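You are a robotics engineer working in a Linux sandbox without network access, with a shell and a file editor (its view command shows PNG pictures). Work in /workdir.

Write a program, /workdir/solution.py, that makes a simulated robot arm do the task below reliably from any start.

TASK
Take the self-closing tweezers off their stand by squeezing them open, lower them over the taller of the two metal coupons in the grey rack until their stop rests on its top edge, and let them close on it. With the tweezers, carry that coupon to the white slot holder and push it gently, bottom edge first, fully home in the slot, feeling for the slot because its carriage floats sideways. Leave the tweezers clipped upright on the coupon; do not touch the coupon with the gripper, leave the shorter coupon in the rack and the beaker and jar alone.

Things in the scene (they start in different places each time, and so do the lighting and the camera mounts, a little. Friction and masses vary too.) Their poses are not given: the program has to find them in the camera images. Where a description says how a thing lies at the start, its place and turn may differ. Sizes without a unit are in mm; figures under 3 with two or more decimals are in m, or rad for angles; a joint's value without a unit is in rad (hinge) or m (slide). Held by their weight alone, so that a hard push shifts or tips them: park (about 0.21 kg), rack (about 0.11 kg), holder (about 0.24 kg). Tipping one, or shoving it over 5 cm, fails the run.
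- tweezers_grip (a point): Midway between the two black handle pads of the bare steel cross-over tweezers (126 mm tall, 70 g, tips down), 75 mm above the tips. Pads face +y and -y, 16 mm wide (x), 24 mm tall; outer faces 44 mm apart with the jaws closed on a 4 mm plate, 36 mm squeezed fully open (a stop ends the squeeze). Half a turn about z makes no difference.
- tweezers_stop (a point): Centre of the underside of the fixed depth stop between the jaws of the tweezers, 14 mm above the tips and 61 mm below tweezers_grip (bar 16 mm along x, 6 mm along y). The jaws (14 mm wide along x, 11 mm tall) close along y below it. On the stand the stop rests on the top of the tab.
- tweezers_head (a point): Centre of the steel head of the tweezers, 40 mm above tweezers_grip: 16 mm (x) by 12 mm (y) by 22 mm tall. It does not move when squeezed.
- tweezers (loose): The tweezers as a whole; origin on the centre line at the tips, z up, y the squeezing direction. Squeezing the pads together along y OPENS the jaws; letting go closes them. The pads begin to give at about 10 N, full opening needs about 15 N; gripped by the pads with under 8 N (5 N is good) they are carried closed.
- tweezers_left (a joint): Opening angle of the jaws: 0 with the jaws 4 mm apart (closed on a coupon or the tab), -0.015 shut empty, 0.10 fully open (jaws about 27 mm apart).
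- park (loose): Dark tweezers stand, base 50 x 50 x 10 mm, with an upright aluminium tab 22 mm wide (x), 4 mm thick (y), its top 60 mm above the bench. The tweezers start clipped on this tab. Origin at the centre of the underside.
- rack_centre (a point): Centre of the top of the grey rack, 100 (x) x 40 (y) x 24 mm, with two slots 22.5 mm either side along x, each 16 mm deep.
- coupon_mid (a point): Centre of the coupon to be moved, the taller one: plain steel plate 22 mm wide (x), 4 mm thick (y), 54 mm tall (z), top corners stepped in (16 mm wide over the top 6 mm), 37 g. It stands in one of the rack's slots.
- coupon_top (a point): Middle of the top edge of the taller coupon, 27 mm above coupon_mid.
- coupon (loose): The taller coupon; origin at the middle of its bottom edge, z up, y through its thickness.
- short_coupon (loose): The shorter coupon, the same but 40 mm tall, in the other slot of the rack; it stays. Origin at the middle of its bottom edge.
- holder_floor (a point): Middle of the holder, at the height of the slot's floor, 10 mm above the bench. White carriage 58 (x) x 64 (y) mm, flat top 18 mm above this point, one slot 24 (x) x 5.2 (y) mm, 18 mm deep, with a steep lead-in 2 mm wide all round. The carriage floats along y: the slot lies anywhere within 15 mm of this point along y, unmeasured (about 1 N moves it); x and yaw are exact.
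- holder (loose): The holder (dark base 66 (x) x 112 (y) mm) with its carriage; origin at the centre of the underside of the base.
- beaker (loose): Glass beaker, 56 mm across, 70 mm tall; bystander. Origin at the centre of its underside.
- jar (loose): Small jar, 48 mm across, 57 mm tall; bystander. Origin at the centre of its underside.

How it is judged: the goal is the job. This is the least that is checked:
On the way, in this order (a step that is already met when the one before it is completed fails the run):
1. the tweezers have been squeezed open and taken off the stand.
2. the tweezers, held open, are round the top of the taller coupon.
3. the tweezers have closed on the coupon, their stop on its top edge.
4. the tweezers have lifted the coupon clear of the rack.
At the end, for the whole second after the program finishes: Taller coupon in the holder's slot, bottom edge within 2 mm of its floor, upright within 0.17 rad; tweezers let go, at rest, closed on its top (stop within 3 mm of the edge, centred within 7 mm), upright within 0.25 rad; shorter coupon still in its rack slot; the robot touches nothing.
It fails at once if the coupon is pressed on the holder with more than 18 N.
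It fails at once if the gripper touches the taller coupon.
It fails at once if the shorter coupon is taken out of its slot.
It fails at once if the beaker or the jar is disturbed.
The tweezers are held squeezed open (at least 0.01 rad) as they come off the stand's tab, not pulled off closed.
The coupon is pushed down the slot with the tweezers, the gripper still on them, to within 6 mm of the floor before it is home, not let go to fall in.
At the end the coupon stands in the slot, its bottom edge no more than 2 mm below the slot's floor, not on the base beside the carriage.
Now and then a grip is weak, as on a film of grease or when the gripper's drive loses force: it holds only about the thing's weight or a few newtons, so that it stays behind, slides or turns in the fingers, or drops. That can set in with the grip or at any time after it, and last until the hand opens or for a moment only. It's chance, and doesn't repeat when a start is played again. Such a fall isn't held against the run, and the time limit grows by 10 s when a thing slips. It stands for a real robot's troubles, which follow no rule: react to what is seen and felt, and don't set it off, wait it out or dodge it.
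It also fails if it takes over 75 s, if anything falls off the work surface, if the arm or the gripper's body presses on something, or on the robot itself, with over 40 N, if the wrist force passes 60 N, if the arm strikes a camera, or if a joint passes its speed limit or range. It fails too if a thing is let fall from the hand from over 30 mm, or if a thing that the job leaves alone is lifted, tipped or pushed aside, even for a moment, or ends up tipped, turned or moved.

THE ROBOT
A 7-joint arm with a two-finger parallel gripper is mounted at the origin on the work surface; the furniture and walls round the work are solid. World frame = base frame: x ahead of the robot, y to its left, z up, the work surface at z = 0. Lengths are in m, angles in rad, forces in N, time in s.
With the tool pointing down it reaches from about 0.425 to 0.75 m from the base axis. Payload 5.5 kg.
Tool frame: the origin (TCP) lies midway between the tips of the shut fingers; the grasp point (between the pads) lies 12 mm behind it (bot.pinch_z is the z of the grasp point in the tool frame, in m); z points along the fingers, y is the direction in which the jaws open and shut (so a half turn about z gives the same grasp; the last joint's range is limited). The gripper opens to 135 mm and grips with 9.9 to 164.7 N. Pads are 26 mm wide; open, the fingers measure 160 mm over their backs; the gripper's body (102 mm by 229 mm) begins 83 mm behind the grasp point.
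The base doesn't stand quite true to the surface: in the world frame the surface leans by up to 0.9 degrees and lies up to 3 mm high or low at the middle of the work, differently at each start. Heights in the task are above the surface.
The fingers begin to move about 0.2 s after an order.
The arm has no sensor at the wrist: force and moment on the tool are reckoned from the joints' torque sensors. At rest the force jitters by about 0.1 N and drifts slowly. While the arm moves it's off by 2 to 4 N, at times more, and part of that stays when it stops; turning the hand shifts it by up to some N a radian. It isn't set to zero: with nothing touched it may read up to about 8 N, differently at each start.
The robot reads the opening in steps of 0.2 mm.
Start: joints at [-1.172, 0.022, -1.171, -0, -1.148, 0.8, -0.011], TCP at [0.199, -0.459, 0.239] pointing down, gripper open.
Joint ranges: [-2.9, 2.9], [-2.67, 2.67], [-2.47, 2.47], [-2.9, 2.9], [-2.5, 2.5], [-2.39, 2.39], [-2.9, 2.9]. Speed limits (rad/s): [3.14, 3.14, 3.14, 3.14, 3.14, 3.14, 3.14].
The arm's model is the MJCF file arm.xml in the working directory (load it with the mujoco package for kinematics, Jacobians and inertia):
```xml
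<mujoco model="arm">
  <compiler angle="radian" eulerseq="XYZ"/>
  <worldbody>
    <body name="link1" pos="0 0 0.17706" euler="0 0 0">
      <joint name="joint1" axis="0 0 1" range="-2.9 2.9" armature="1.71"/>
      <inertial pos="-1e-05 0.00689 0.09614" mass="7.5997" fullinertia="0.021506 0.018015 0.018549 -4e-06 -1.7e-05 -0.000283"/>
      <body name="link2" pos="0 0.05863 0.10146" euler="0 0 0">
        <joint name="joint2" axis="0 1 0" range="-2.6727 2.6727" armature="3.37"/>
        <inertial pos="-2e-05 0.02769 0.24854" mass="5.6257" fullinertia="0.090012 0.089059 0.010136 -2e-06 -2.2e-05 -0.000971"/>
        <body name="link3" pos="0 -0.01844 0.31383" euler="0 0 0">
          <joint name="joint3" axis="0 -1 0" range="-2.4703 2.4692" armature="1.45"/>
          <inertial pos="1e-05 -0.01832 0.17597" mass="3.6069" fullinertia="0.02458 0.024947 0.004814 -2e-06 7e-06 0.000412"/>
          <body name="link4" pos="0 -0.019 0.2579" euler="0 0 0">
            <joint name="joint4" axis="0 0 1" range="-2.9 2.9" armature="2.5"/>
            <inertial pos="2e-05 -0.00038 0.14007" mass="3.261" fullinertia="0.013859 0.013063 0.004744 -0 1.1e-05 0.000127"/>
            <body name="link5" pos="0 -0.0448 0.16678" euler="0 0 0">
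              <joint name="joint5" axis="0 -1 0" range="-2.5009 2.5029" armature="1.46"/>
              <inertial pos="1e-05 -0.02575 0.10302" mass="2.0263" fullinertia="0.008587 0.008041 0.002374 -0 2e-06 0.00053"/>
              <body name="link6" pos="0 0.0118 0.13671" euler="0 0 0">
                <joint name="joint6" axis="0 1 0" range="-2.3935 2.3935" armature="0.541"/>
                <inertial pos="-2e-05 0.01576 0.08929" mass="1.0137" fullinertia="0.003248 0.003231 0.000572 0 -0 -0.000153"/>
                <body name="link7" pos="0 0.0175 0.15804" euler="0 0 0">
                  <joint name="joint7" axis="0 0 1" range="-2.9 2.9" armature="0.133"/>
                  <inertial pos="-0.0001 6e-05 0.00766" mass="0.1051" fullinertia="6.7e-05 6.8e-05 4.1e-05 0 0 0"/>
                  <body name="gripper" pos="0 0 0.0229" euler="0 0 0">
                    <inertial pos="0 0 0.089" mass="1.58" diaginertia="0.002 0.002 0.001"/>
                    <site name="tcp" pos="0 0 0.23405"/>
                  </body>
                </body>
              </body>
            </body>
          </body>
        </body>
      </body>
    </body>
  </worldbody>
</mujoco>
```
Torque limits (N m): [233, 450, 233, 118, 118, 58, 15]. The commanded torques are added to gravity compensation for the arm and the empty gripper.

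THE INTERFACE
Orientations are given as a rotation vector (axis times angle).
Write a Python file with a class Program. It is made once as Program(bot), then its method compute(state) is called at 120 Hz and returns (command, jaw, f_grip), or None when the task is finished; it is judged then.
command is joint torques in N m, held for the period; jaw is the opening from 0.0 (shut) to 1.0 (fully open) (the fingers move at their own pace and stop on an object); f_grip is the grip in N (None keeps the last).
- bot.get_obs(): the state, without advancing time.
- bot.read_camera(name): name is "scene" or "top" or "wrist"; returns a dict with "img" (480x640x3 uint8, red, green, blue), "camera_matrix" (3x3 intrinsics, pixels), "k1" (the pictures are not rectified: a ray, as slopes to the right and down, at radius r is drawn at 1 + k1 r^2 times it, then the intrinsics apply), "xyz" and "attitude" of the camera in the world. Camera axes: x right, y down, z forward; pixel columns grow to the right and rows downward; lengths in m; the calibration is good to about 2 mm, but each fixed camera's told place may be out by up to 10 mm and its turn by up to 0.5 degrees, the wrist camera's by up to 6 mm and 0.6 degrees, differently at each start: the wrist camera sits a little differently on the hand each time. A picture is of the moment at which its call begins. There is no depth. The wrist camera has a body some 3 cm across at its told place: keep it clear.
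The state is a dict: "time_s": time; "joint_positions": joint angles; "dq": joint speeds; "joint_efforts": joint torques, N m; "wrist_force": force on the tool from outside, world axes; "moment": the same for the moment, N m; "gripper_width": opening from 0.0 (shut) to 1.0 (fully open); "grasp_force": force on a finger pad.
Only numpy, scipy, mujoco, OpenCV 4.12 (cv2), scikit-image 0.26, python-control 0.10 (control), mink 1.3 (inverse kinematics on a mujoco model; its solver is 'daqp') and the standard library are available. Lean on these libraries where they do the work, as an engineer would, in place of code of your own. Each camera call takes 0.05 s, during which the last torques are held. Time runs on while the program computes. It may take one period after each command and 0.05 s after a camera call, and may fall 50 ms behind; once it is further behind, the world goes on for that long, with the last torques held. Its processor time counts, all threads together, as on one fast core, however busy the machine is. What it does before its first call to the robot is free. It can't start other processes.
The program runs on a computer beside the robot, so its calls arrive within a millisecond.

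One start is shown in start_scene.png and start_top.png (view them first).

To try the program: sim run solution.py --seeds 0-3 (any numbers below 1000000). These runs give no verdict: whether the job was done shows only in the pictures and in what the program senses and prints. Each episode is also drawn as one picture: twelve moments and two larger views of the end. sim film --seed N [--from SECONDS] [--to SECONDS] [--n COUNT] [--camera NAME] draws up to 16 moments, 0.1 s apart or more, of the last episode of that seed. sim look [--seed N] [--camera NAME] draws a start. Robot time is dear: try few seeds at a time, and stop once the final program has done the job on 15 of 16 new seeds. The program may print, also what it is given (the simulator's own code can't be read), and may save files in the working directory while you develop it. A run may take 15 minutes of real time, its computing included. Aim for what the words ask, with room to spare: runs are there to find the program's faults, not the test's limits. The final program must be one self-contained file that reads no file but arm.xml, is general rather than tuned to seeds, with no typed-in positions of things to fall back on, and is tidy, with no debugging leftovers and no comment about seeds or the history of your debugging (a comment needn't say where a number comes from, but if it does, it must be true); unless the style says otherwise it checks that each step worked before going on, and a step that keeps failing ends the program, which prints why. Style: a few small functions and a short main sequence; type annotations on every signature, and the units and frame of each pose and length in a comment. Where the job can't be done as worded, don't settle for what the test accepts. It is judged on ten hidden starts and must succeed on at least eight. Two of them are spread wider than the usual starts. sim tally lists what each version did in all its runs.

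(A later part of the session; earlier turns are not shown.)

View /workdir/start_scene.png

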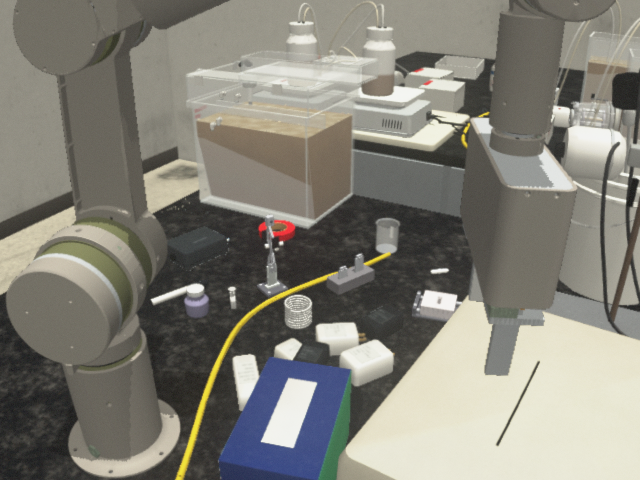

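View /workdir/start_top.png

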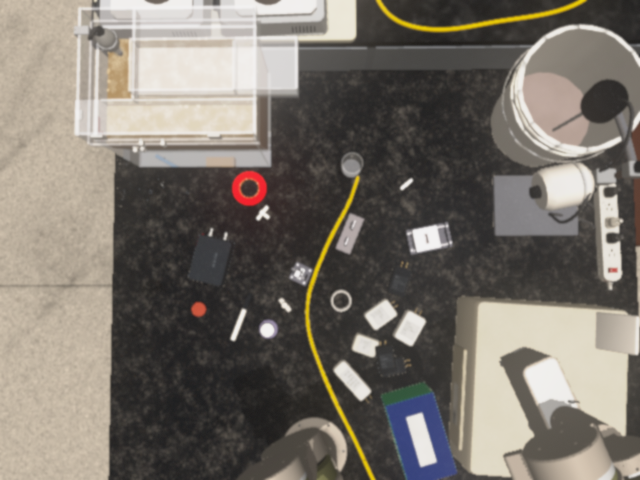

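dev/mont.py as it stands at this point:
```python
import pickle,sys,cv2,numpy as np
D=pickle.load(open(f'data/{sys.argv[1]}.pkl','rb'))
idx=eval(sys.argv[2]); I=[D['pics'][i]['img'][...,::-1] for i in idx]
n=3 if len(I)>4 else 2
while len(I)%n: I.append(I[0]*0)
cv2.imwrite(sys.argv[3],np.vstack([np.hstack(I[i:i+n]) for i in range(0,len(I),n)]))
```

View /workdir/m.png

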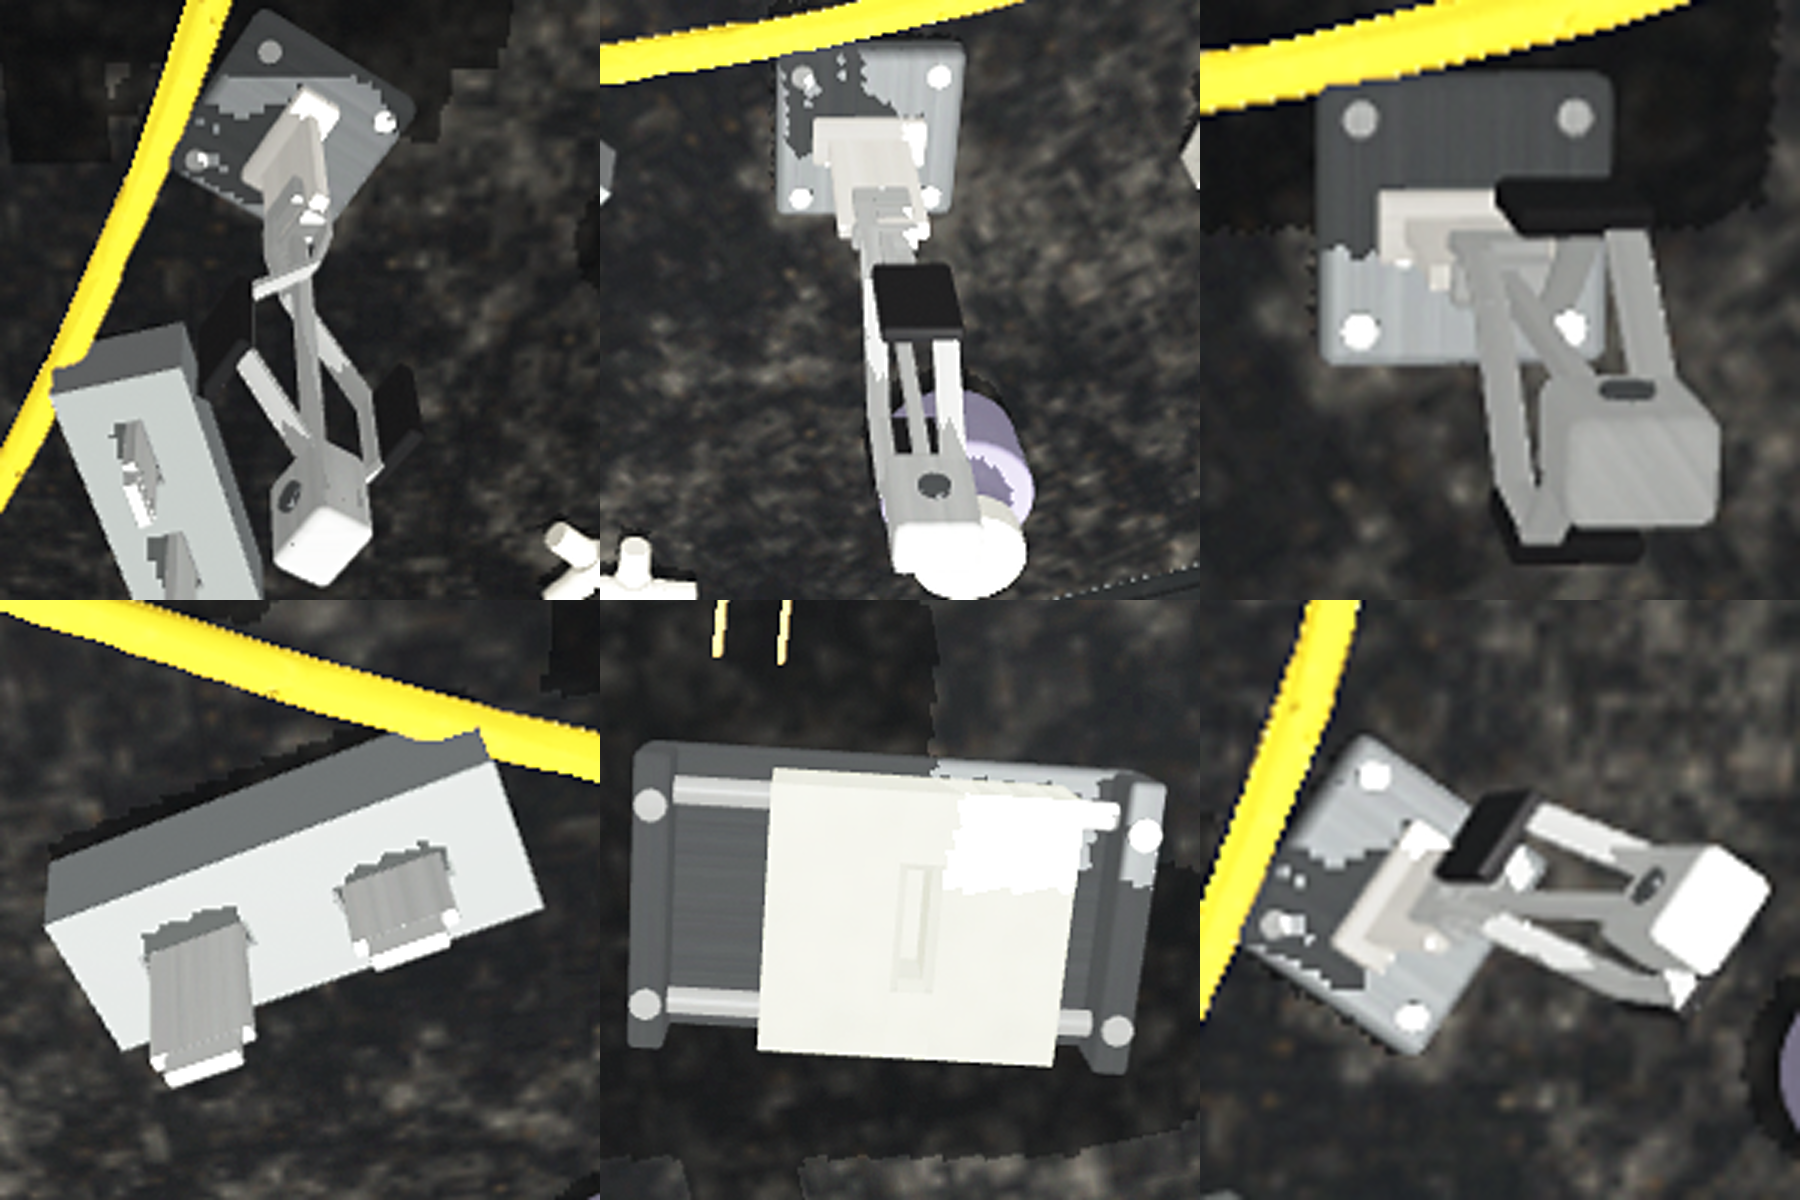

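```bash
cd /workdir; cat > dev/fr.py <<'E'
import pickle,numpy as np,mujoco,sys
import matplotlib; matplotlib.use('Agg'); import matplotlib.pyplot as plt
D=pickle.load(open(f'data/{sys.argv[1]}.pkl','rb'));L=D['log']
m=mujoco.MjModel.from_xml_path('arm.xml');m.opt.gravity[:]=0;d=mujoco.MjData(m)
t=np.array([l['time_s'] for l in L]);q=np.array([l['joint_positions'] for l in L]);dq=np.array([l['dq'] for l in L]);tau=np.array([l['tau'] for l in L])
a=np.diff(dq,axis=0)/np.diff(t)[:,None];I=[]
for i in range(len(a)):
    d.qpos[:]=q[i];d.qvel[:]=dq[i];d.qacc[:]=a[i];mujoco.mj_inverse(m,d);I.append(d.qfrc_inverse.copy())
I=np.array(I)
fig,ax=plt.subplots(2,4,figsize=(18,9));ax=ax.ravel()
for j in range(7):
    ax[j].plot(dq[:-1,j],tau[:-1,j]-I[:,j],'.',ms=2);ax[j].grid()
    k=np.where(abs(dq[5:-2,j])>0.03)[0]+5
    X=np.c_[np.sign(dq[k,j]),dq[k,j],tau[k,j],tau[k-1,j],tau[k-2,j],tau[k-3,j]]
    print(j,np.linalg.lstsq(X,I[k,j],rcond=None)[0].round(2), np.linalg.lstsq(X[:,:2],tau[k,j]-I[k,j],rcond=None)[0].round(2))
k=(t>3.2)&(t<4.3);print(q[k].std(0),dq[k].std(0))
ax[7].plot(t[k],q[k]-q[k].mean(0))
plt.savefig('m.png')
E
python dev/fr.py e1
```

View /workdir/m.png

```text
0 [-11.14  -5.4    1.44  -0.82   0.22   0.13] [11.47  5.56]
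1 [-31.02 -13.     1.54  -0.67   0.36  -0.25] [31.8  13.55]
2 [-15.39  -5.89   1.44  -0.36  -0.24   0.13] [15.86  6.13]
3 [-8.   -6.7   0.93  0.24 -0.19  0.01] [8.05 6.77]
4 [-5.5  -3.83  1.64 -0.63 -0.09  0.07] [5.48 3.9 ]
5 [-4.65 -1.98  0.76  0.64 -0.63  0.21] [4.7  1.99]
6 [-0.88 -0.5   0.96  0.   -0.    0.  ] [0.92 0.52]
[2.57526136e-05 2.46965373e-05 2.59678053e-05 2.36174063e-05
 2.73002837e-05 2.54631903e-05 2.73041926e-05] [0.00030735 0.00029558 0.00033487 0.00032939 0.00032881 0.00029487
 0.00030468]
```

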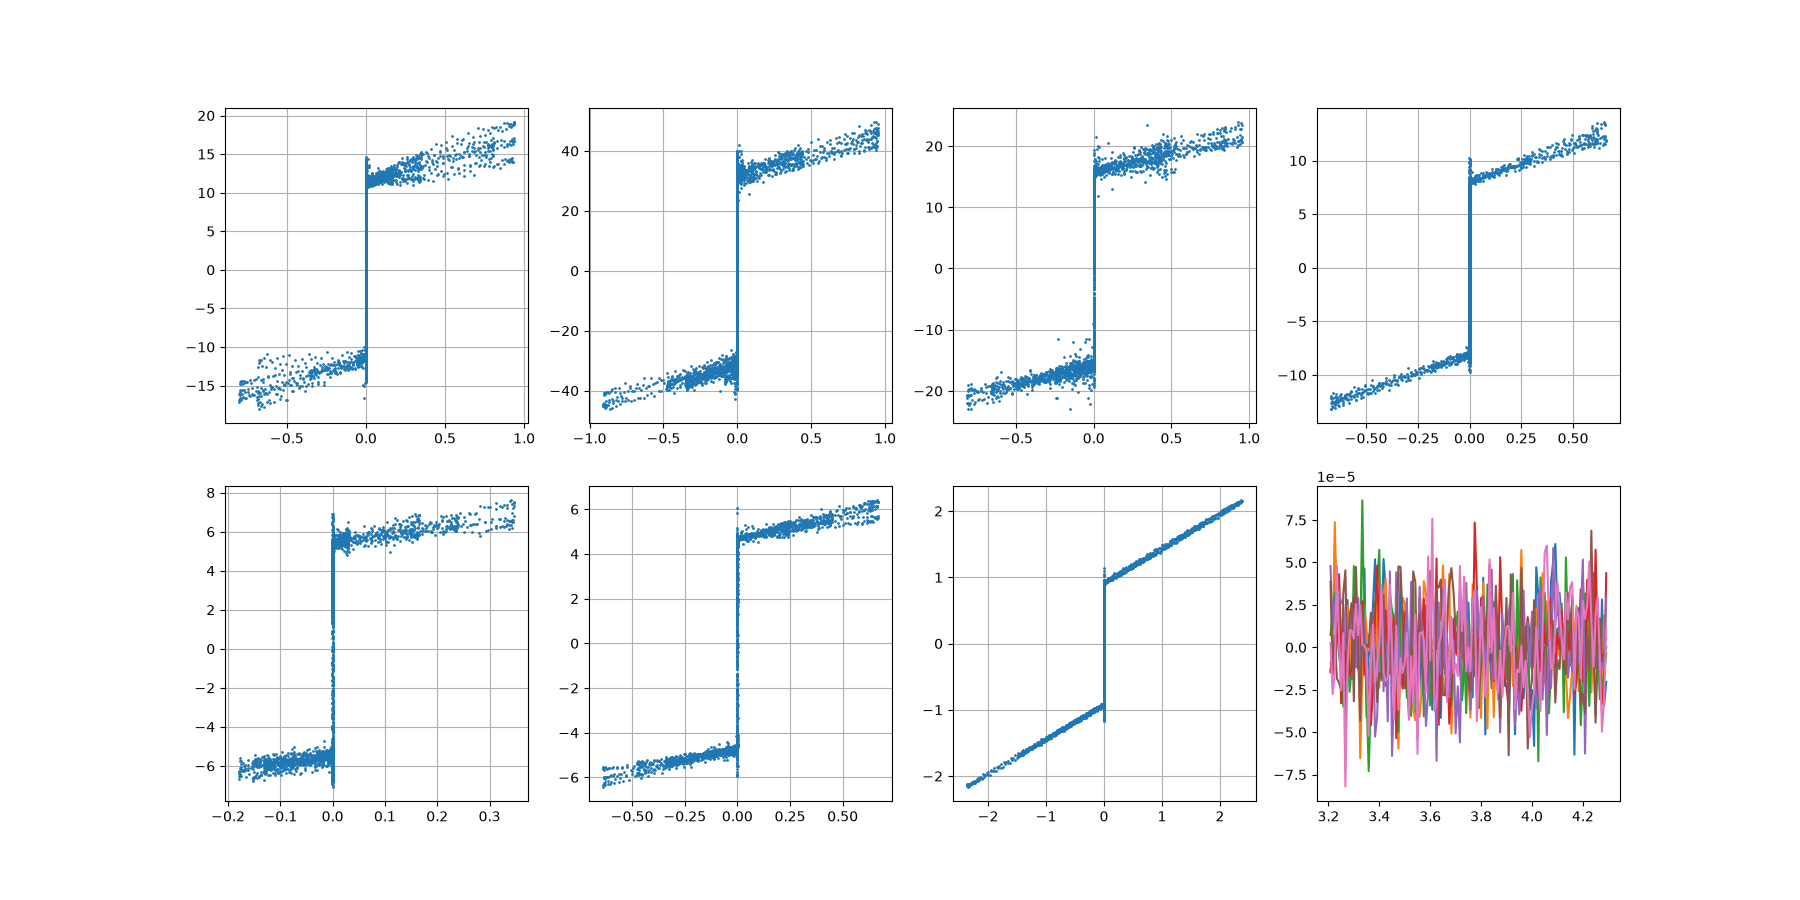

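```bash
cd /workdir; cat > dev/cal.py <<'E'
import pickle,numpy as np,mujoco,cv2,time,sys
from scipy.spatial.transform import Rotation as Rot
from scipy.optimize import least_squares
np.set_printoptions(precision=3,suppress=True,linewidth=160)
m=mujoco.MjModel.from_xml_path('arm.xml');d=mujoco.MjData(m)
D=pickle.load(open('data/e1.pkl','rb'));P=[p for p in D['pics'] if p['name']=='wrist'][:13]
for p in P:
    d.qpos[:]=p['q'];mujoco.mj_kinematics(m,d);p['Rt']=d.site_xmat[0].reshape(3,3).copy();p['pt']=d.site_xpos[0].copy()
    p['R']=Rot.from_rotvec(p['attitude']).as_matrix()
    print(p['Rt'].T@(p['xyz']-p['pt'])*1e3,Rot.from_matrix(p['Rt'].T@p['R']).as_rotvec(degrees=True))
K=P[0]['camera_matrix'];k1=P[0]['k1']
t=time.time()
sift=cv2.SIFT_create(1500,contrastThreshold=0.02)
for p in P:
    g=cv2.cvtColor(p['img'],cv2.COLOR_RGB2GRAY);g=np.clip(np.log(g+6.)*130-290,0,255).astype(np.uint8)
    mask=(cv2.dilate(p['img'].max(2),np.ones((15,15)))<130).astype(np.uint8);mask[285:]=0
    kp,p['des']=sift.detectAndCompute(g,mask);p['uv']=np.array([k.pt for k in kp])-0.25
print(time.time()-t,[len(p['uv']) for p in P])
def ground(p,uv,x):
    K2=K.copy();K2[0,0]=K2[1,1]=K[0,0]*(1+x[9]);K2[:2,2]+=x[10:12]*100
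    n=cv2.undistortPoints(uv[:,None],K2,np.array([k1+x[12],0,0,0]))[:,0]
    R=p['R']@Rot.from_rotvec(x[3:6]).as_matrix();c=p['xyz']+p['Rt']@x[:3]
    r=np.c_[n,np.ones(len(n))]@R.T
    nn=np.array([-x[7],-x[8],1]);s=(x[6]-nn@(c-[.55,0,0]))/(r@nn)
    return c+s[:,None]*r
M=[];x0=np.zeros(13)
for i in range(len(P)):
  for j in range(i):
    ms=[a for a,b in cv2.BFMatcher().knnMatch(P[i]['des'],P[j]['des'],k=2) if a.distance<.75*b.distance]
    if len(ms)<5: continue
    a=P[i]['uv'][[k.queryIdx for k in ms]];b=P[j]['uv'][[k.trainIdx for k in ms]]
    ok=np.linalg.norm(ground(P[i],a,x0)-ground(P[j],b,x0),axis=1)<.025
    if ok.sum()>5:M.append((i,j,a[ok],b[ok]))
def fit(S,n):
    MM=[k for k in M if k[0] in S and k[1] in S]
    f=lambda x:np.concatenate([(ground(P[i],a,np.r_[x,np.zeros(13-n)])-ground(P[j],b,np.r_[x,np.zeros(13-n)]))[:,:2].ravel() for i,j,a,b in MM]+[x*0.05])*1e3
    r=least_squares(f,np.zeros(n),loss='cauchy',f_scale=.4,x_scale=.01)
    print(list(S),len(r.fun)//2,r.x*1e3,np.median(abs(r.fun)));return np.r_[r.x,np.zeros(13-n)]
x=fit(range(13),9);fit(range(13),13);fit([0,1,2],9);fit([0,1,2,4],9);fit([0,1,2,4,6,9],9);fit([3,4,5,6,7,8,9],9);fit([0,4,6,9,10],9)
for i,j,a,b in M:
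    e=(ground(P[i],a,x)-ground(P[j],b,x))*1e3
    if len(a)>40:print(i,j,len(a),np.median(e,0)[:2])
E
python dev/cal.py
```

```text
[  82.8    -19.917 -193.966] [-11.896 -11.875  89.439]
[  82.797  -19.916 -193.982] [-11.897 -11.878  89.439]
[  82.779  -19.936 -193.945] [-11.895 -11.876  89.437]
[  82.802  -19.91  -193.953] [-11.895 -11.872  89.441]
[  82.769  -19.921 -193.963] [-11.9   -11.877  89.435]
[  82.817  -19.923 -193.946] [-11.895 -11.871  89.441]
[  82.801  -19.914 -193.939] [-11.901 -11.869  89.437]
[  82.82   -19.946 -193.968] [-11.893 -11.875  89.44 ]
[  82.785  -19.944 -193.96 ] [-11.898 -11.879  89.437]
[  82.789  -19.91  -193.951] [-11.901 -11.874  89.435]
[  82.791  -19.917 -193.943] [-11.896 -11.875  89.437]
[  82.801  -19.929 -193.964] [-11.899 -11.875  89.441]
[  82.808  -19.947 -193.97 ] [-11.894 -11.876  89.44 ]
1.4086151123046875 [894, 881, 761, 907, 728, 817, 852, 863, 838, 730, 951, 1026, 970]
[0, 1, 2, 3, 4, 5, 6, 7, 8, 9, 10, 11, 12] 5741 [ 2.418 -2.912  1.663  1.177  7.15   4.96   2.865 -0.555  8.458] 0.09924844047340398
[0, 1, 2, 3, 4, 5, 6, 7, 8, 9, 10, 11, 12] 5743 [ 2.422 -2.917  1.644  1.236  7.107  4.954  2.865 -0.573  8.439  0.071 -0.272 -0.267 -0.05 ] 0.09928282419136014
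[0, 1, 2] 332 [-82.384  19.827   0.126   0.008   0.043   0.011 511.459   0.006  -0.024] 0.0012888157864265892
[0, 1, 2, 4] 532 [ 2.332 -2.833  1.678  1.368  7.009  5.285  2.777 -0.581  8.913] 0.12661000875835438
[0, 1, 2, 4, 6, 9] 1069 [ 2.375 -2.926  1.646  1.246  7.201  4.9    2.908 -0.469  8.914] 0.12403611201916576
[3, 4, 5, 6, 7, 8, 9] 2117 [ 2.404 -2.872  1.622  1.263  7.038  4.894  2.862 -0.544  8.251] 0.11041665410993495
[0, 4, 6, 9, 10] 538 [ 2.413 -2.933  1.696  1.19   7.169  5.001  2.851 -0.399  8.875] 0.11833233684445388
1 0 172 [ 0.009 -0.006]
2 0 115 [-0.005  0.024]
2 1 41 [-0.009  0.048]
3 0 107 [-0.003  0.01 ]
3 1 52 [0.013 0.018]
3 2 49 [ 0.011 -0.04 ]
4 0 85 [-0.021  0.008]
4 2 87 [0.037 0.025]
4 3 172 [-0.004  0.018]
5 0 68 [-0.013  0.029]
5 1 121 [-0.011  0.007]
5 2 51 [ 0.02  -0.004]
5 3 120 [0.024 0.023]
5 4 67 [-0.111  0.022]
6 0 139 [ 0.008 -0.004]
6 1 117 [-0.012  0.026]
6 3 63 [-0.067 -0.002]
6 4 45 [0.009 0.109]
6 5 172 [ 0.008 -0.01 ]
7 0 167 [0.003 0.017]
7 1 54 [-0.015  0.009]
7 2 89 [0.007 0.004]
7 3 122 [ 0.047 -0.005]
7 4 149 [0.037 0.005]
7 5 102 [-0.002 -0.001]
7 6 100 [ 0.016 -0.009]
8 0 91 [0.008 0.008]
8 1 42 [-0.016 -0.002]
8 2 80 [-0.015  0.002]
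8 3 76 [ 0.032 -0.016]
8 4 132 [ 0.    -0.013]
8 5 111 [-0.023 -0.024]
8 6 88 [-0.017  0.006]
8 7 271 [-0.005 -0.001]
9 5 93 [0.064 0.016]
9 6 80 [-0.006  0.022]
9 8 70 [-0.035 -0.005]
10 0 67 [ 0.017 -0.003]
10 1 46 [0.007 0.051]
11 0 49 [0.006 0.02 ]
11 1 44 [0.03  0.015]
11 10 376 [0.023 0.001]
12 0 100 [-0.026  0.024]
12 1 84 [-0.01   0.011]
12 6 54 [0.004 0.085]
12 9 65 [-0.011  0.016]
12 10 353 [ 0.007 -0.003]
12 11 218 [-0.    -0.002]
```

```bash
cd /workdir; cat > dev/ortho.py <<'E'
import pickle,numpy as np,mujoco,cv2
from scipy.spatial.transform import Rotation as Rot
import matplotlib; matplotlib.use('Agg'); import matplotlib.pyplot as plt
m=mujoco.MjModel.from_xml_path('arm.xml');d=mujoco.MjData(m)
D=pickle.load(open('data/e1.pkl','rb'));P=[p for p in D['pics'] if p['name']=='wrist']
x=np.array([ 2.418,-2.912,1.663,1.177,7.15,4.96,2.865,-0.555,8.458])/1e3
for p in P:
    d.qpos[:]=p['q'];mujoco.mj_kinematics(m,d);p['Rt']=d.site_xmat[0].reshape(3,3).copy();p['pt']=d.site_xpos[0].copy()
    p['R']=Rot.from_rotvec(p['attitude']).as_matrix()@Rot.from_rotvec(x[3:6]).as_matrix();p['c']=p['xyz']+p['Rt']@x[:3]
B=Rot.from_rotvec([x[8],-x[7],0]).as_matrix();O=np.array([.55,0,x[6]])
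def proj(p,X):
    v=(X-p['c'])@p['R'];n=v[...,:2]/v[...,2:];n=n*(1+p['k1']*(n**2).sum(-1,keepdims=True));K=p['camera_matrix']
    return (n*K[0,0]+K[:2,2]).astype(np.float32)
def ortho(p,c,yaw,z,h=.06,vert=None):
    g=np.linspace(-h,h,400);U,V=np.meshgrid(g,g)
    L=np.dstack([U,V,0*U+z]) if vert is None else np.dstack([U,0*U,V+z]) if vert=='x' else np.dstack([0*U,U,V+z])
    X=(L@Rot.from_euler('z',yaw).as_matrix().T+[c[0]-.55,c[1],0])@B.T+O
    return cv2.remap(p['img'],proj(p,X),None,cv2.INTER_CUBIC)
def show(items):
    fig,ax=plt.subplots(2,4,figsize=(20,10));
    for a,(ids,c,yaw,z,h,*v) in zip(ax.ravel(),items):
        a.imshow(np.mean([ortho(P[i],c,yaw,z,h,*v) for i in ids],0).astype(np.uint8),extent=np.array([-h,h,-h,h])*1e3,origin='lower');a.grid(alpha=.25,color='c');a.set_title(f'{ids} z={z}')
    plt.tight_layout();plt.savefig('m.png')
if __name__=='__main__':
    s=(.478,.03);r=(.59,0);h=(.555,-.225)
    show([([0,1,2,3,4,5,6],s,0,.01,.06),([0,1,2,3,4,5,6],s,0,.172,.06),([0,1,2,3,7,8,9],r,0,.024,.07),([0,1,2,3,7,8,9],r,0,.062,.07),([10,11,12],h,0,.028,.08),([0,1,2,3,4,7,8,11],h,0,.028,.08),([0,1,2,3,4,7,8,11],h,0,.022,.08),([0,1,2,3,7,8,9],r,0,.048,.07)])
E
python dev/ortho.py
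```

View /workdir/m.png

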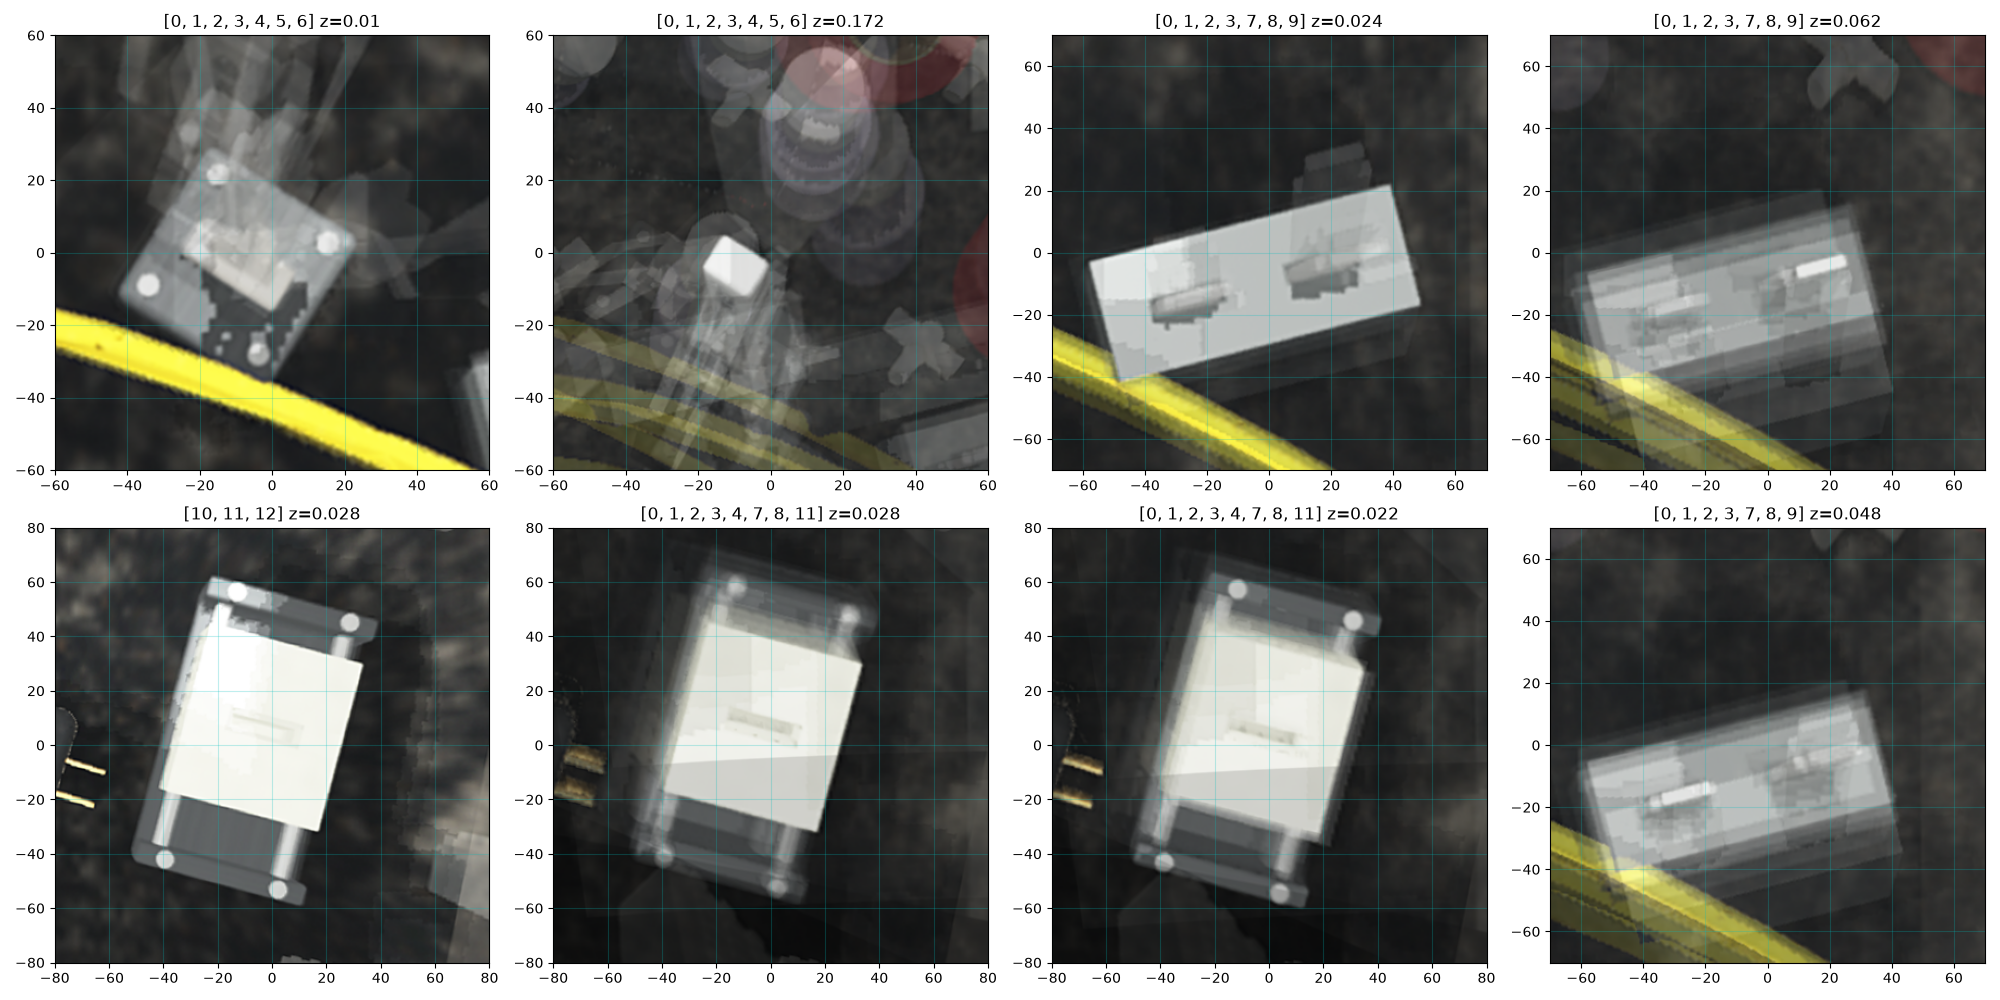

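```bash
cd /workdir; cat > dev/part1.py <<'E'
"""Move the taller coupon from its rack to the slot holder with self-closing tweezers.

Lengths are in m, angles in rad, forces in N, times in s. A pose is a 4x4 matrix, in the
world frame unless a comment says otherwise. The frames of things are those of the task.
"""
from dataclasses import dataclass
from itertools import combinations
from typing import Any, Callable, Generator, Optional

import cv2
import mujoco
import numpy as np
from scipy.optimize import least_squares, minimize
from scipy.spatial.transform import Rotation

Array = np.ndarray
Steps = Generator[None, None, Any]  # a motion: yields once per control period


class Failed(Exception):
    """A step did not work; the message says why."""


def pose(x: float = 0, y: float = 0, z: float = 0, yaw: float = 0, pitch: float = 0) -> Array:
    """Shift by x, y, z (m), then turn about z and about the new y (rad)."""
    out = np.eye(4)
    out[:3, :3] = Rotation.from_euler("ZY", [yaw, pitch]).as_matrix()
    out[:3, 3] = x, y, z
    return out


def rigid(xyz: Array, rotvec: Array) -> Array:
    """Pose from a position (m) and a rotation vector (rad)."""
    out = np.eye(4)
    out[:3, :3] = Rotation.from_rotvec(rotvec).as_matrix()
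    out[:3, 3] = xyz
    return out


def place(frame: Array, points: Array) -> Array:
    """Points (..., 3; m) given in `frame`, expressed in that frame's parent."""
    return points @ frame[:3, :3].T + frame[:3, 3]


# ---------------------------------------------------------------- vision

@dataclass
class View:
    """One picture from the wrist camera."""
    shade: Array    # log brightness per pixel, NaN where the open hand may be in the way
    matrix: Array   # intrinsics, pixels
    k1: float       # radial distortion
    camera: Array   # camera pose, world


def make_view(shot: dict) -> View:
    shade = np.log(cv2.cvtColor(shot["img"], cv2.COLOR_RGB2GRAY).astype(np.float32) + 10)
    shade[268:, :245] = shade[268:, 490:] = shade[360:] = np.nan
    return View(shade, shot["camera_matrix"], shot["k1"], rigid(shot["xyz"], shot["attitude"]))


def sample(view: View, points: Array) -> Array:
    """Log brightness at world points (rows, columns, 3; m), NaN where they are not seen."""
    local = place(np.linalg.inv(view.camera), points)
    slope = local[..., :2] / local[..., 2:]
    slope = slope * (1 + view.k1 * np.minimum((slope ** 2).sum(-1, keepdims=True), 2))
    pixel = (slope * view.matrix.diagonal()[:2] + view.matrix[:2, 2]).astype(np.float32)
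    return cv2.remap(view.shade, pixel, None, cv2.INTER_LINEAR, borderValue=np.nan)


def speckles(view: View) -> tuple[Array, Array]:
    """Rays (N, 3; camera frame) to SIFT features of the dark bench, and their descriptors."""
    shade = np.nan_to_num(view.shade, nan=6.0)
    dark = cv2.dilate(shade, np.ones((15, 15))) < np.log(150)
    grey = np.clip((shade - 2.6) * 110, 0, 255).astype(np.uint8)
    keys, descriptors = cv2.SIFT_create(700, contrastThreshold=0.02).detectAndCompute(
        grey, dark.astype(np.uint8))
    pixels = cv2.KeyPoint_convert(keys).astype(float) - 0.25  # SIFT's upscaling offset
    slopes = cv2.undistortPoints(pixels[:, None], view.matrix, np.array([view.k1, 0, 0, 0]))[:, 0]
    return np.c_[slopes, np.ones(len(slopes))], descriptors


def calibrate(views: list[View]) -> tuple[Array, Array]:
    """Make the bench's speckles agree between views.

    Returns the true camera pose in the told camera's frame, and the bench's pose (world).
    """
    def unpack(x: Array) -> tuple[Array, Array]:
        return rigid(x[:3], x[3:6]), rigid(np.array([0, 0, x[6]]), np.array([x[7], x[8], 0]))

    def gaps(x: Array, pairs: list) -> Array:
        """How far apart (N, 2; m, bench frame) matched rays meet the bench."""
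        mount, bench = unpack(x)
        cameras = [np.linalg.inv(bench) @ view.camera @ mount for view in views]

        def hits(index: int, rays: Array) -> Array:
            eye, rays = cameras[index][:3, 3], rays @ cameras[index][:3, :3].T
            return eye[:2] - eye[2] * rays[:, :2] / rays[:, 2:]
        return np.vstack([hits(i, a) - hits(j, b) for i, a, j, b in pairs])

    found, pairs = [speckles(view) for view in views], []
    for i, j in combinations(range(len(views)), 2):
        matches = cv2.BFMatcher().knnMatch(found[i][1], found[j][1], k=2)
        good = [best for best, second in matches if best.distance < 0.75 * second.distance]
        a, b = found[i][0][[m.queryIdx for m in good]], found[j][0][[m.trainIdx for m in good]]
        near = np.linalg.norm(gaps(np.zeros(9), [(i, a, j, b)]), axis=1) < 0.035
        pairs.append((i, a[near], j, b[near]))
    x = np.zeros(9)
    for scale in (0.003, 0.0004):  # m, size of the gaps that count as agreeing
        x = least_squares(lambda v: gaps(v, pairs).ravel() / scale, x, loss="cauchy", x_scale=0.01).x
    if (np.linalg.norm(gaps(x, pairs), axis=1) < 0.0006).sum() < 100:
        raise Failed("too few features of the bench agree to calibrate the camera")
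    return unpack(x)


# A model is a list of marks (marks, 2, 8, 3; m, in the thing's frame). Each mark is eight
# points that should look bright and eight that should look darker, `gap` (m) off an outline.
Model = Callable[[float], Array]


def face(x: float, y: float, z: float, gap: float) -> Array:
    """The four edges of a bright level face, x by y in size, at height z."""
    along, one = np.linspace(-0.42, 0.42, 8), np.ones(8)
    return np.array(
        [[np.c_[side * (x / 2 + g) * one, along * y, z * one] for g in (-gap, gap)] for side in (-1, 1)]
        + [[np.c_[along * x, side * (y / 2 + g) * one, z * one] for g in (-gap, gap)] for side in (-1, 1)])


def screws(x: float, y: float, z: float, gap: float) -> Array:
    """Four bright screw heads, 6 mm across, at (+-x, +-y, z)."""
    turn = np.arange(8) * np.pi / 4
    ring = np.c_[np.cos(turn), np.sin(turn), np.zeros(8)]
    return np.array([[ring * (0.003 + g) + [a, b, z] for g in (-gap, gap)]
                     for a in (-x, x) for b in (-y, y)])


def stand_model(gap: float) -> Array:
    """The stand's base and screws, the foot of its tab, and the top of the tweezers' head."""
    return np.vstack([face(0.050, 0.050, 0.010, gap), screws(0.018, 0.018, 0.0105, gap),
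                      face(0.030, 0.012, 0.014, gap), face(0.016, 0.012, 0.172, gap)])


def rack_model(gap: float) -> Array:
    return face(0.100, 0.040, 0.024, gap)


def carriage_model(gap: float) -> Array:
    return face(0.058, 0.064, 0.028, gap)


def holder_model(gap: float) -> Array:
    return screws(0.022, 0.051, 0.022, gap)


def mean_seen(values: Array, axis: Any) -> Array:
    """Mean of the values that are not NaN, shrunk towards 0 where there are few."""
    return np.nansum(values, axis) / (np.isfinite(values).sum(axis) + 0.5)


def score(views: list[View], marks: Array, frame: Array) -> float:
    """How clearly the marks show with the thing at `frame`: 0 is not at all, 1 is perfectly."""
    points = place(frame, marks).reshape(-1, 8, 3)
    shades = np.array([sample(view, points) for view in views]).reshape(len(views), -1, 2, 8)
    each = mean_seen(np.tanh((shades[:, :, 0] - shades[:, :, 1]) / 0.6), (0, 2))
    return float(each.mean() - 0.5 * each.std())


def refine(views: list[View], model: Model, guess: Array) -> tuple[float, Array]:
    """Slide and turn a pose on the bench until the model fits; returns the score and the pose."""
    for gap in (0.002, 0.0007):
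        marks = model(gap)
        size = np.abs(marks[..., :2]).max()
        fit = minimize(lambda v: -score(views, marks, guess @ pose(v[0], v[1], 0, v[2] / size)),
                       np.zeros(3), method="Nelder-Mead",
                       options={"initial_simplex": gap * np.eye(4, 3, -1), "xatol": gap / 15, "fatol": 1})
        guess = guess @ pose(fit.x[0], fit.x[1], 0, fit.x[2] / size)
    return -fit.fun, guess


def candidates(views: list[View], model: Model, bench: Array, count: int) -> list[Array]:
    """The likeliest poses of a model anywhere on the bench in front of the arm."""
    cell, rim = 0.002, 32  # m; cells kept round the searched area
    xs, ys = np.arange(0.28, 0.86, cell), np.arange(-0.50, 0.40, cell)  # m, bench frame
    grid = np.dstack(np.meshgrid(xs, ys, 0.0, indexing="ij"))
    marks = model(0.0025)
    maps = {z: mean_seen(np.array([sample(v, place(bench, grid + [0, 0, z])) for v in views]), 0)
            for z in set(marks[:, 0, 0, 2])}
E
echo
```

```bash
cd /workdir; python - <<'E'
s=open('dev/part1.py').read()
s=s[:s.index('def candidates')]+'''def candidates(views: list[View], model: Model, bench: Array, count: int) -> list[Array]:
    """The likeliest poses of a model anywhere on the bench in front of the arm."""
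    cell, rim = 0.002, 30  # m per cell; cells kept free round the searched area
    xs, ys = np.arange(0.28, 0.86, cell), np.arange(-0.50, 0.40, cell)  # m, bench frame
    grid = np.stack(np.meshgrid(xs, ys, 0.0, indexing="ij"), -1)[:, :, 0]
    marks = model(0.0025)[:, :, ::2]
    maps = {}
    for z in set(marks[:, 0, 0, 2]):
        shades = np.array([sample(view, place(bench, grid + [0, 0, z])) for view in views])
        seen = np.isfinite(shades).sum(0)
        maps[z] = np.where(seen > 1, np.nansum(shades, 0) / seen.clip(1), np.nan).astype(np.float32)
    yaws, fits = np.arange(0, np.pi, np.pi / 45), []
    for yaw in yaws:
        steps = np.rint(place(pose(yaw=yaw), marks)[..., :2] / cell).astype(int) + rim
        total = 0
        for z, sides in zip(marks[:, 0, 0, 2], steps):
            bright, dark = (sum(maps[z][i:i - 2 * rim, j:j - 2 * rim] for i, j in side) for side in sides)
            total = total + np.fmin(np.fmax((bright - dark) / 4, 0), 0.8)
        fits.append(total)
    best, best_yaw, found = np.max(fits, 0), yaws[np.argmax(fits, 0)], []
    for _ in range(count):
        i, j = np.unravel_index(best.argmax(), best.shape)
        found.append(bench @ pose(xs[i + rim], ys[j + rim], 0, best_yaw[i, j]))
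        best[max(i - 5, 0):i + 6, max(j - 5, 0):j + 6] = -1
    return found
'''
open('dev/part1.py','w').write(s)
E
cat > dev/tv.py <<'E'
import sys,pickle,time;sys.path.insert(0,'dev')
from part1 import *
np.set_printoptions(precision=4,suppress=True,linewidth=160)
D=pickle.load(open('data/e1.pkl','rb'));P=[p for p in D['pics'] if p['name']=='wrist']
V=[make_view(p) for p in P[:13]];S=[V[i] for i in (0,1,2,4,7)]
t=time.time();mount,bench=calibrate(S);print(time.time()-t,mount,bench)
for v in V:v.camera=v.camera@mount
def pr(s,T):
    T=np.linalg.inv(bench)@T;print('  %.3f'%s,T[:2,3]*1e3,np.arctan2(T[1,0],T[0,0]).round(4))
for m in (stand_model,rack_model,carriage_model,holder_model):
    t=time.time();C=candidates(S,m,bench,6);t1=time.time();R=[refine(S,m,c) for c in C];print(m.__name__,t1-t,time.time()-t1)
    for r in R:pr(*r)
    pr(*refine(V,m,max(R,key=lambda r:r[0])[1]))
E
OMP_NUM_THREADS=1 python dev/tv.py
```

```text
1.0877680778503418 [[ 1.     -0.0053  0.0073 -0.003 ]
 [ 0.0053  1.     -0.0013 -0.0027]
 [-0.0073  0.0014  1.      0.0011]
 [ 0.      0.      0.      1.    ]] [[ 1.      0.      0.0008  0.    ]
 [ 0.      1.     -0.0083  0.    ]
 [-0.0008  0.0083  1.      0.0033]
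 [ 0.      0.      0.      1.    ]]
stand_model 1.286888837814331 0.7795555591583252
  0.366 [468.4036  26.244 ] 2.5788
  0.055 [467.9178  -4.869 ] 0.4463
  0.075 [555.7569 -27.5665] 2.8574
  0.034 [538.7765 -35.6029] 0.3646
  0.075 [656.7976 -94.3583] 0.3785
  0.056 [618.3969 125.6639] 0.7555
  0.367 [468.4864  26.2892] 2.5783
rack_model 0.3844785690307617 0.6164658069610596
  0.771 [585.4804 -10.1078] 0.2534
  0.184 [559.8045 -16.7854] 0.2479
  0.119 [601.5361 -21.5959] 1.0187
  0.131 [548.1749 -21.3143] 0.351
  0.199 [ 559.6726 -231.4415] 1.3367
  0.221 [571.4931 -13.6028] 0.2504
  0.727 [585.4629 -10.0905] 0.2536
carriage_model 0.3078758716583252 0.5083062648773193
  0.394 [ 551.8423 -218.224 ] 2.8814
  0.258 [ 542.1265 -246.9674] 1.3143
  0.149 [388.4996 -72.6023] 2.111
  0.161 [ 555.8781 -193.4412] 1.5155
  0.138 [472.8297  13.4083] 1.3697
  0.104 [513.1697 143.3165] 1.2987
  0.422 [ 551.9904 -218.3698] 2.878
Traceback (most recent call last):
  File "/workdir/dev/tv.py", line 11, in <module>
    t=time.time();C=candidates(S,m,bench,6);t1=time.time();R=[refine(S,m,c) for c in C];print(m.__name__,t1-t,time.time()-t1)
                    ~~~~~~~~~~^^^^^^^^^^^^^
  File "/workdir/dev/part1.py", line 196, in candidates
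    bright, dark = (sum(maps[z][i:i - 2 * rim, j:j - 2 * rim] for i, j in side) for side in sides)
    ^^^^^^^^^^^^
  File "/workdir/dev/part1.py", line 196, in <genexpr>
    bright, dark = (sum(maps[z][i:i - 2 * rim, j:j - 2 * rim] for i, j in side) for side in sides)
                    ~~~^^^^^^^^^^^^^^^^^^^^^^^^^^^^^^^^^^^^^^^^^^^^^^^^^^^^^^^^
ValueError: operands could not be broadcast together with shapes (230,390) (230,0)
```

```bash
cd /workdir; cat > dev/o2.py <<'E'
import sys;sys.path.insert(0,'dev')
from ortho import *
s=(.4685,.0263);h=(.55199-0.0016,-.2183-.0062);A=[0,1,2,3,4,5,6,7,8]
show([(A,s,2.578,.01,.03),(A,s,2.578,.014,.03),(A,s,2.578,.172,.015),([6],s,2.578,.12,.07,'x'),([4],s,2.578,.12,.07,'y'),([0,1,2,3,4,7,8,10,11],h,2.878,.02,.06),([0,1,2,3,4,7,8,10,11],h,2.878,.023,.06),([9],(.58546,-.0101),.2536,.04,.05,'x')])
E
python dev/o2.py
```

View /workdir/m.png

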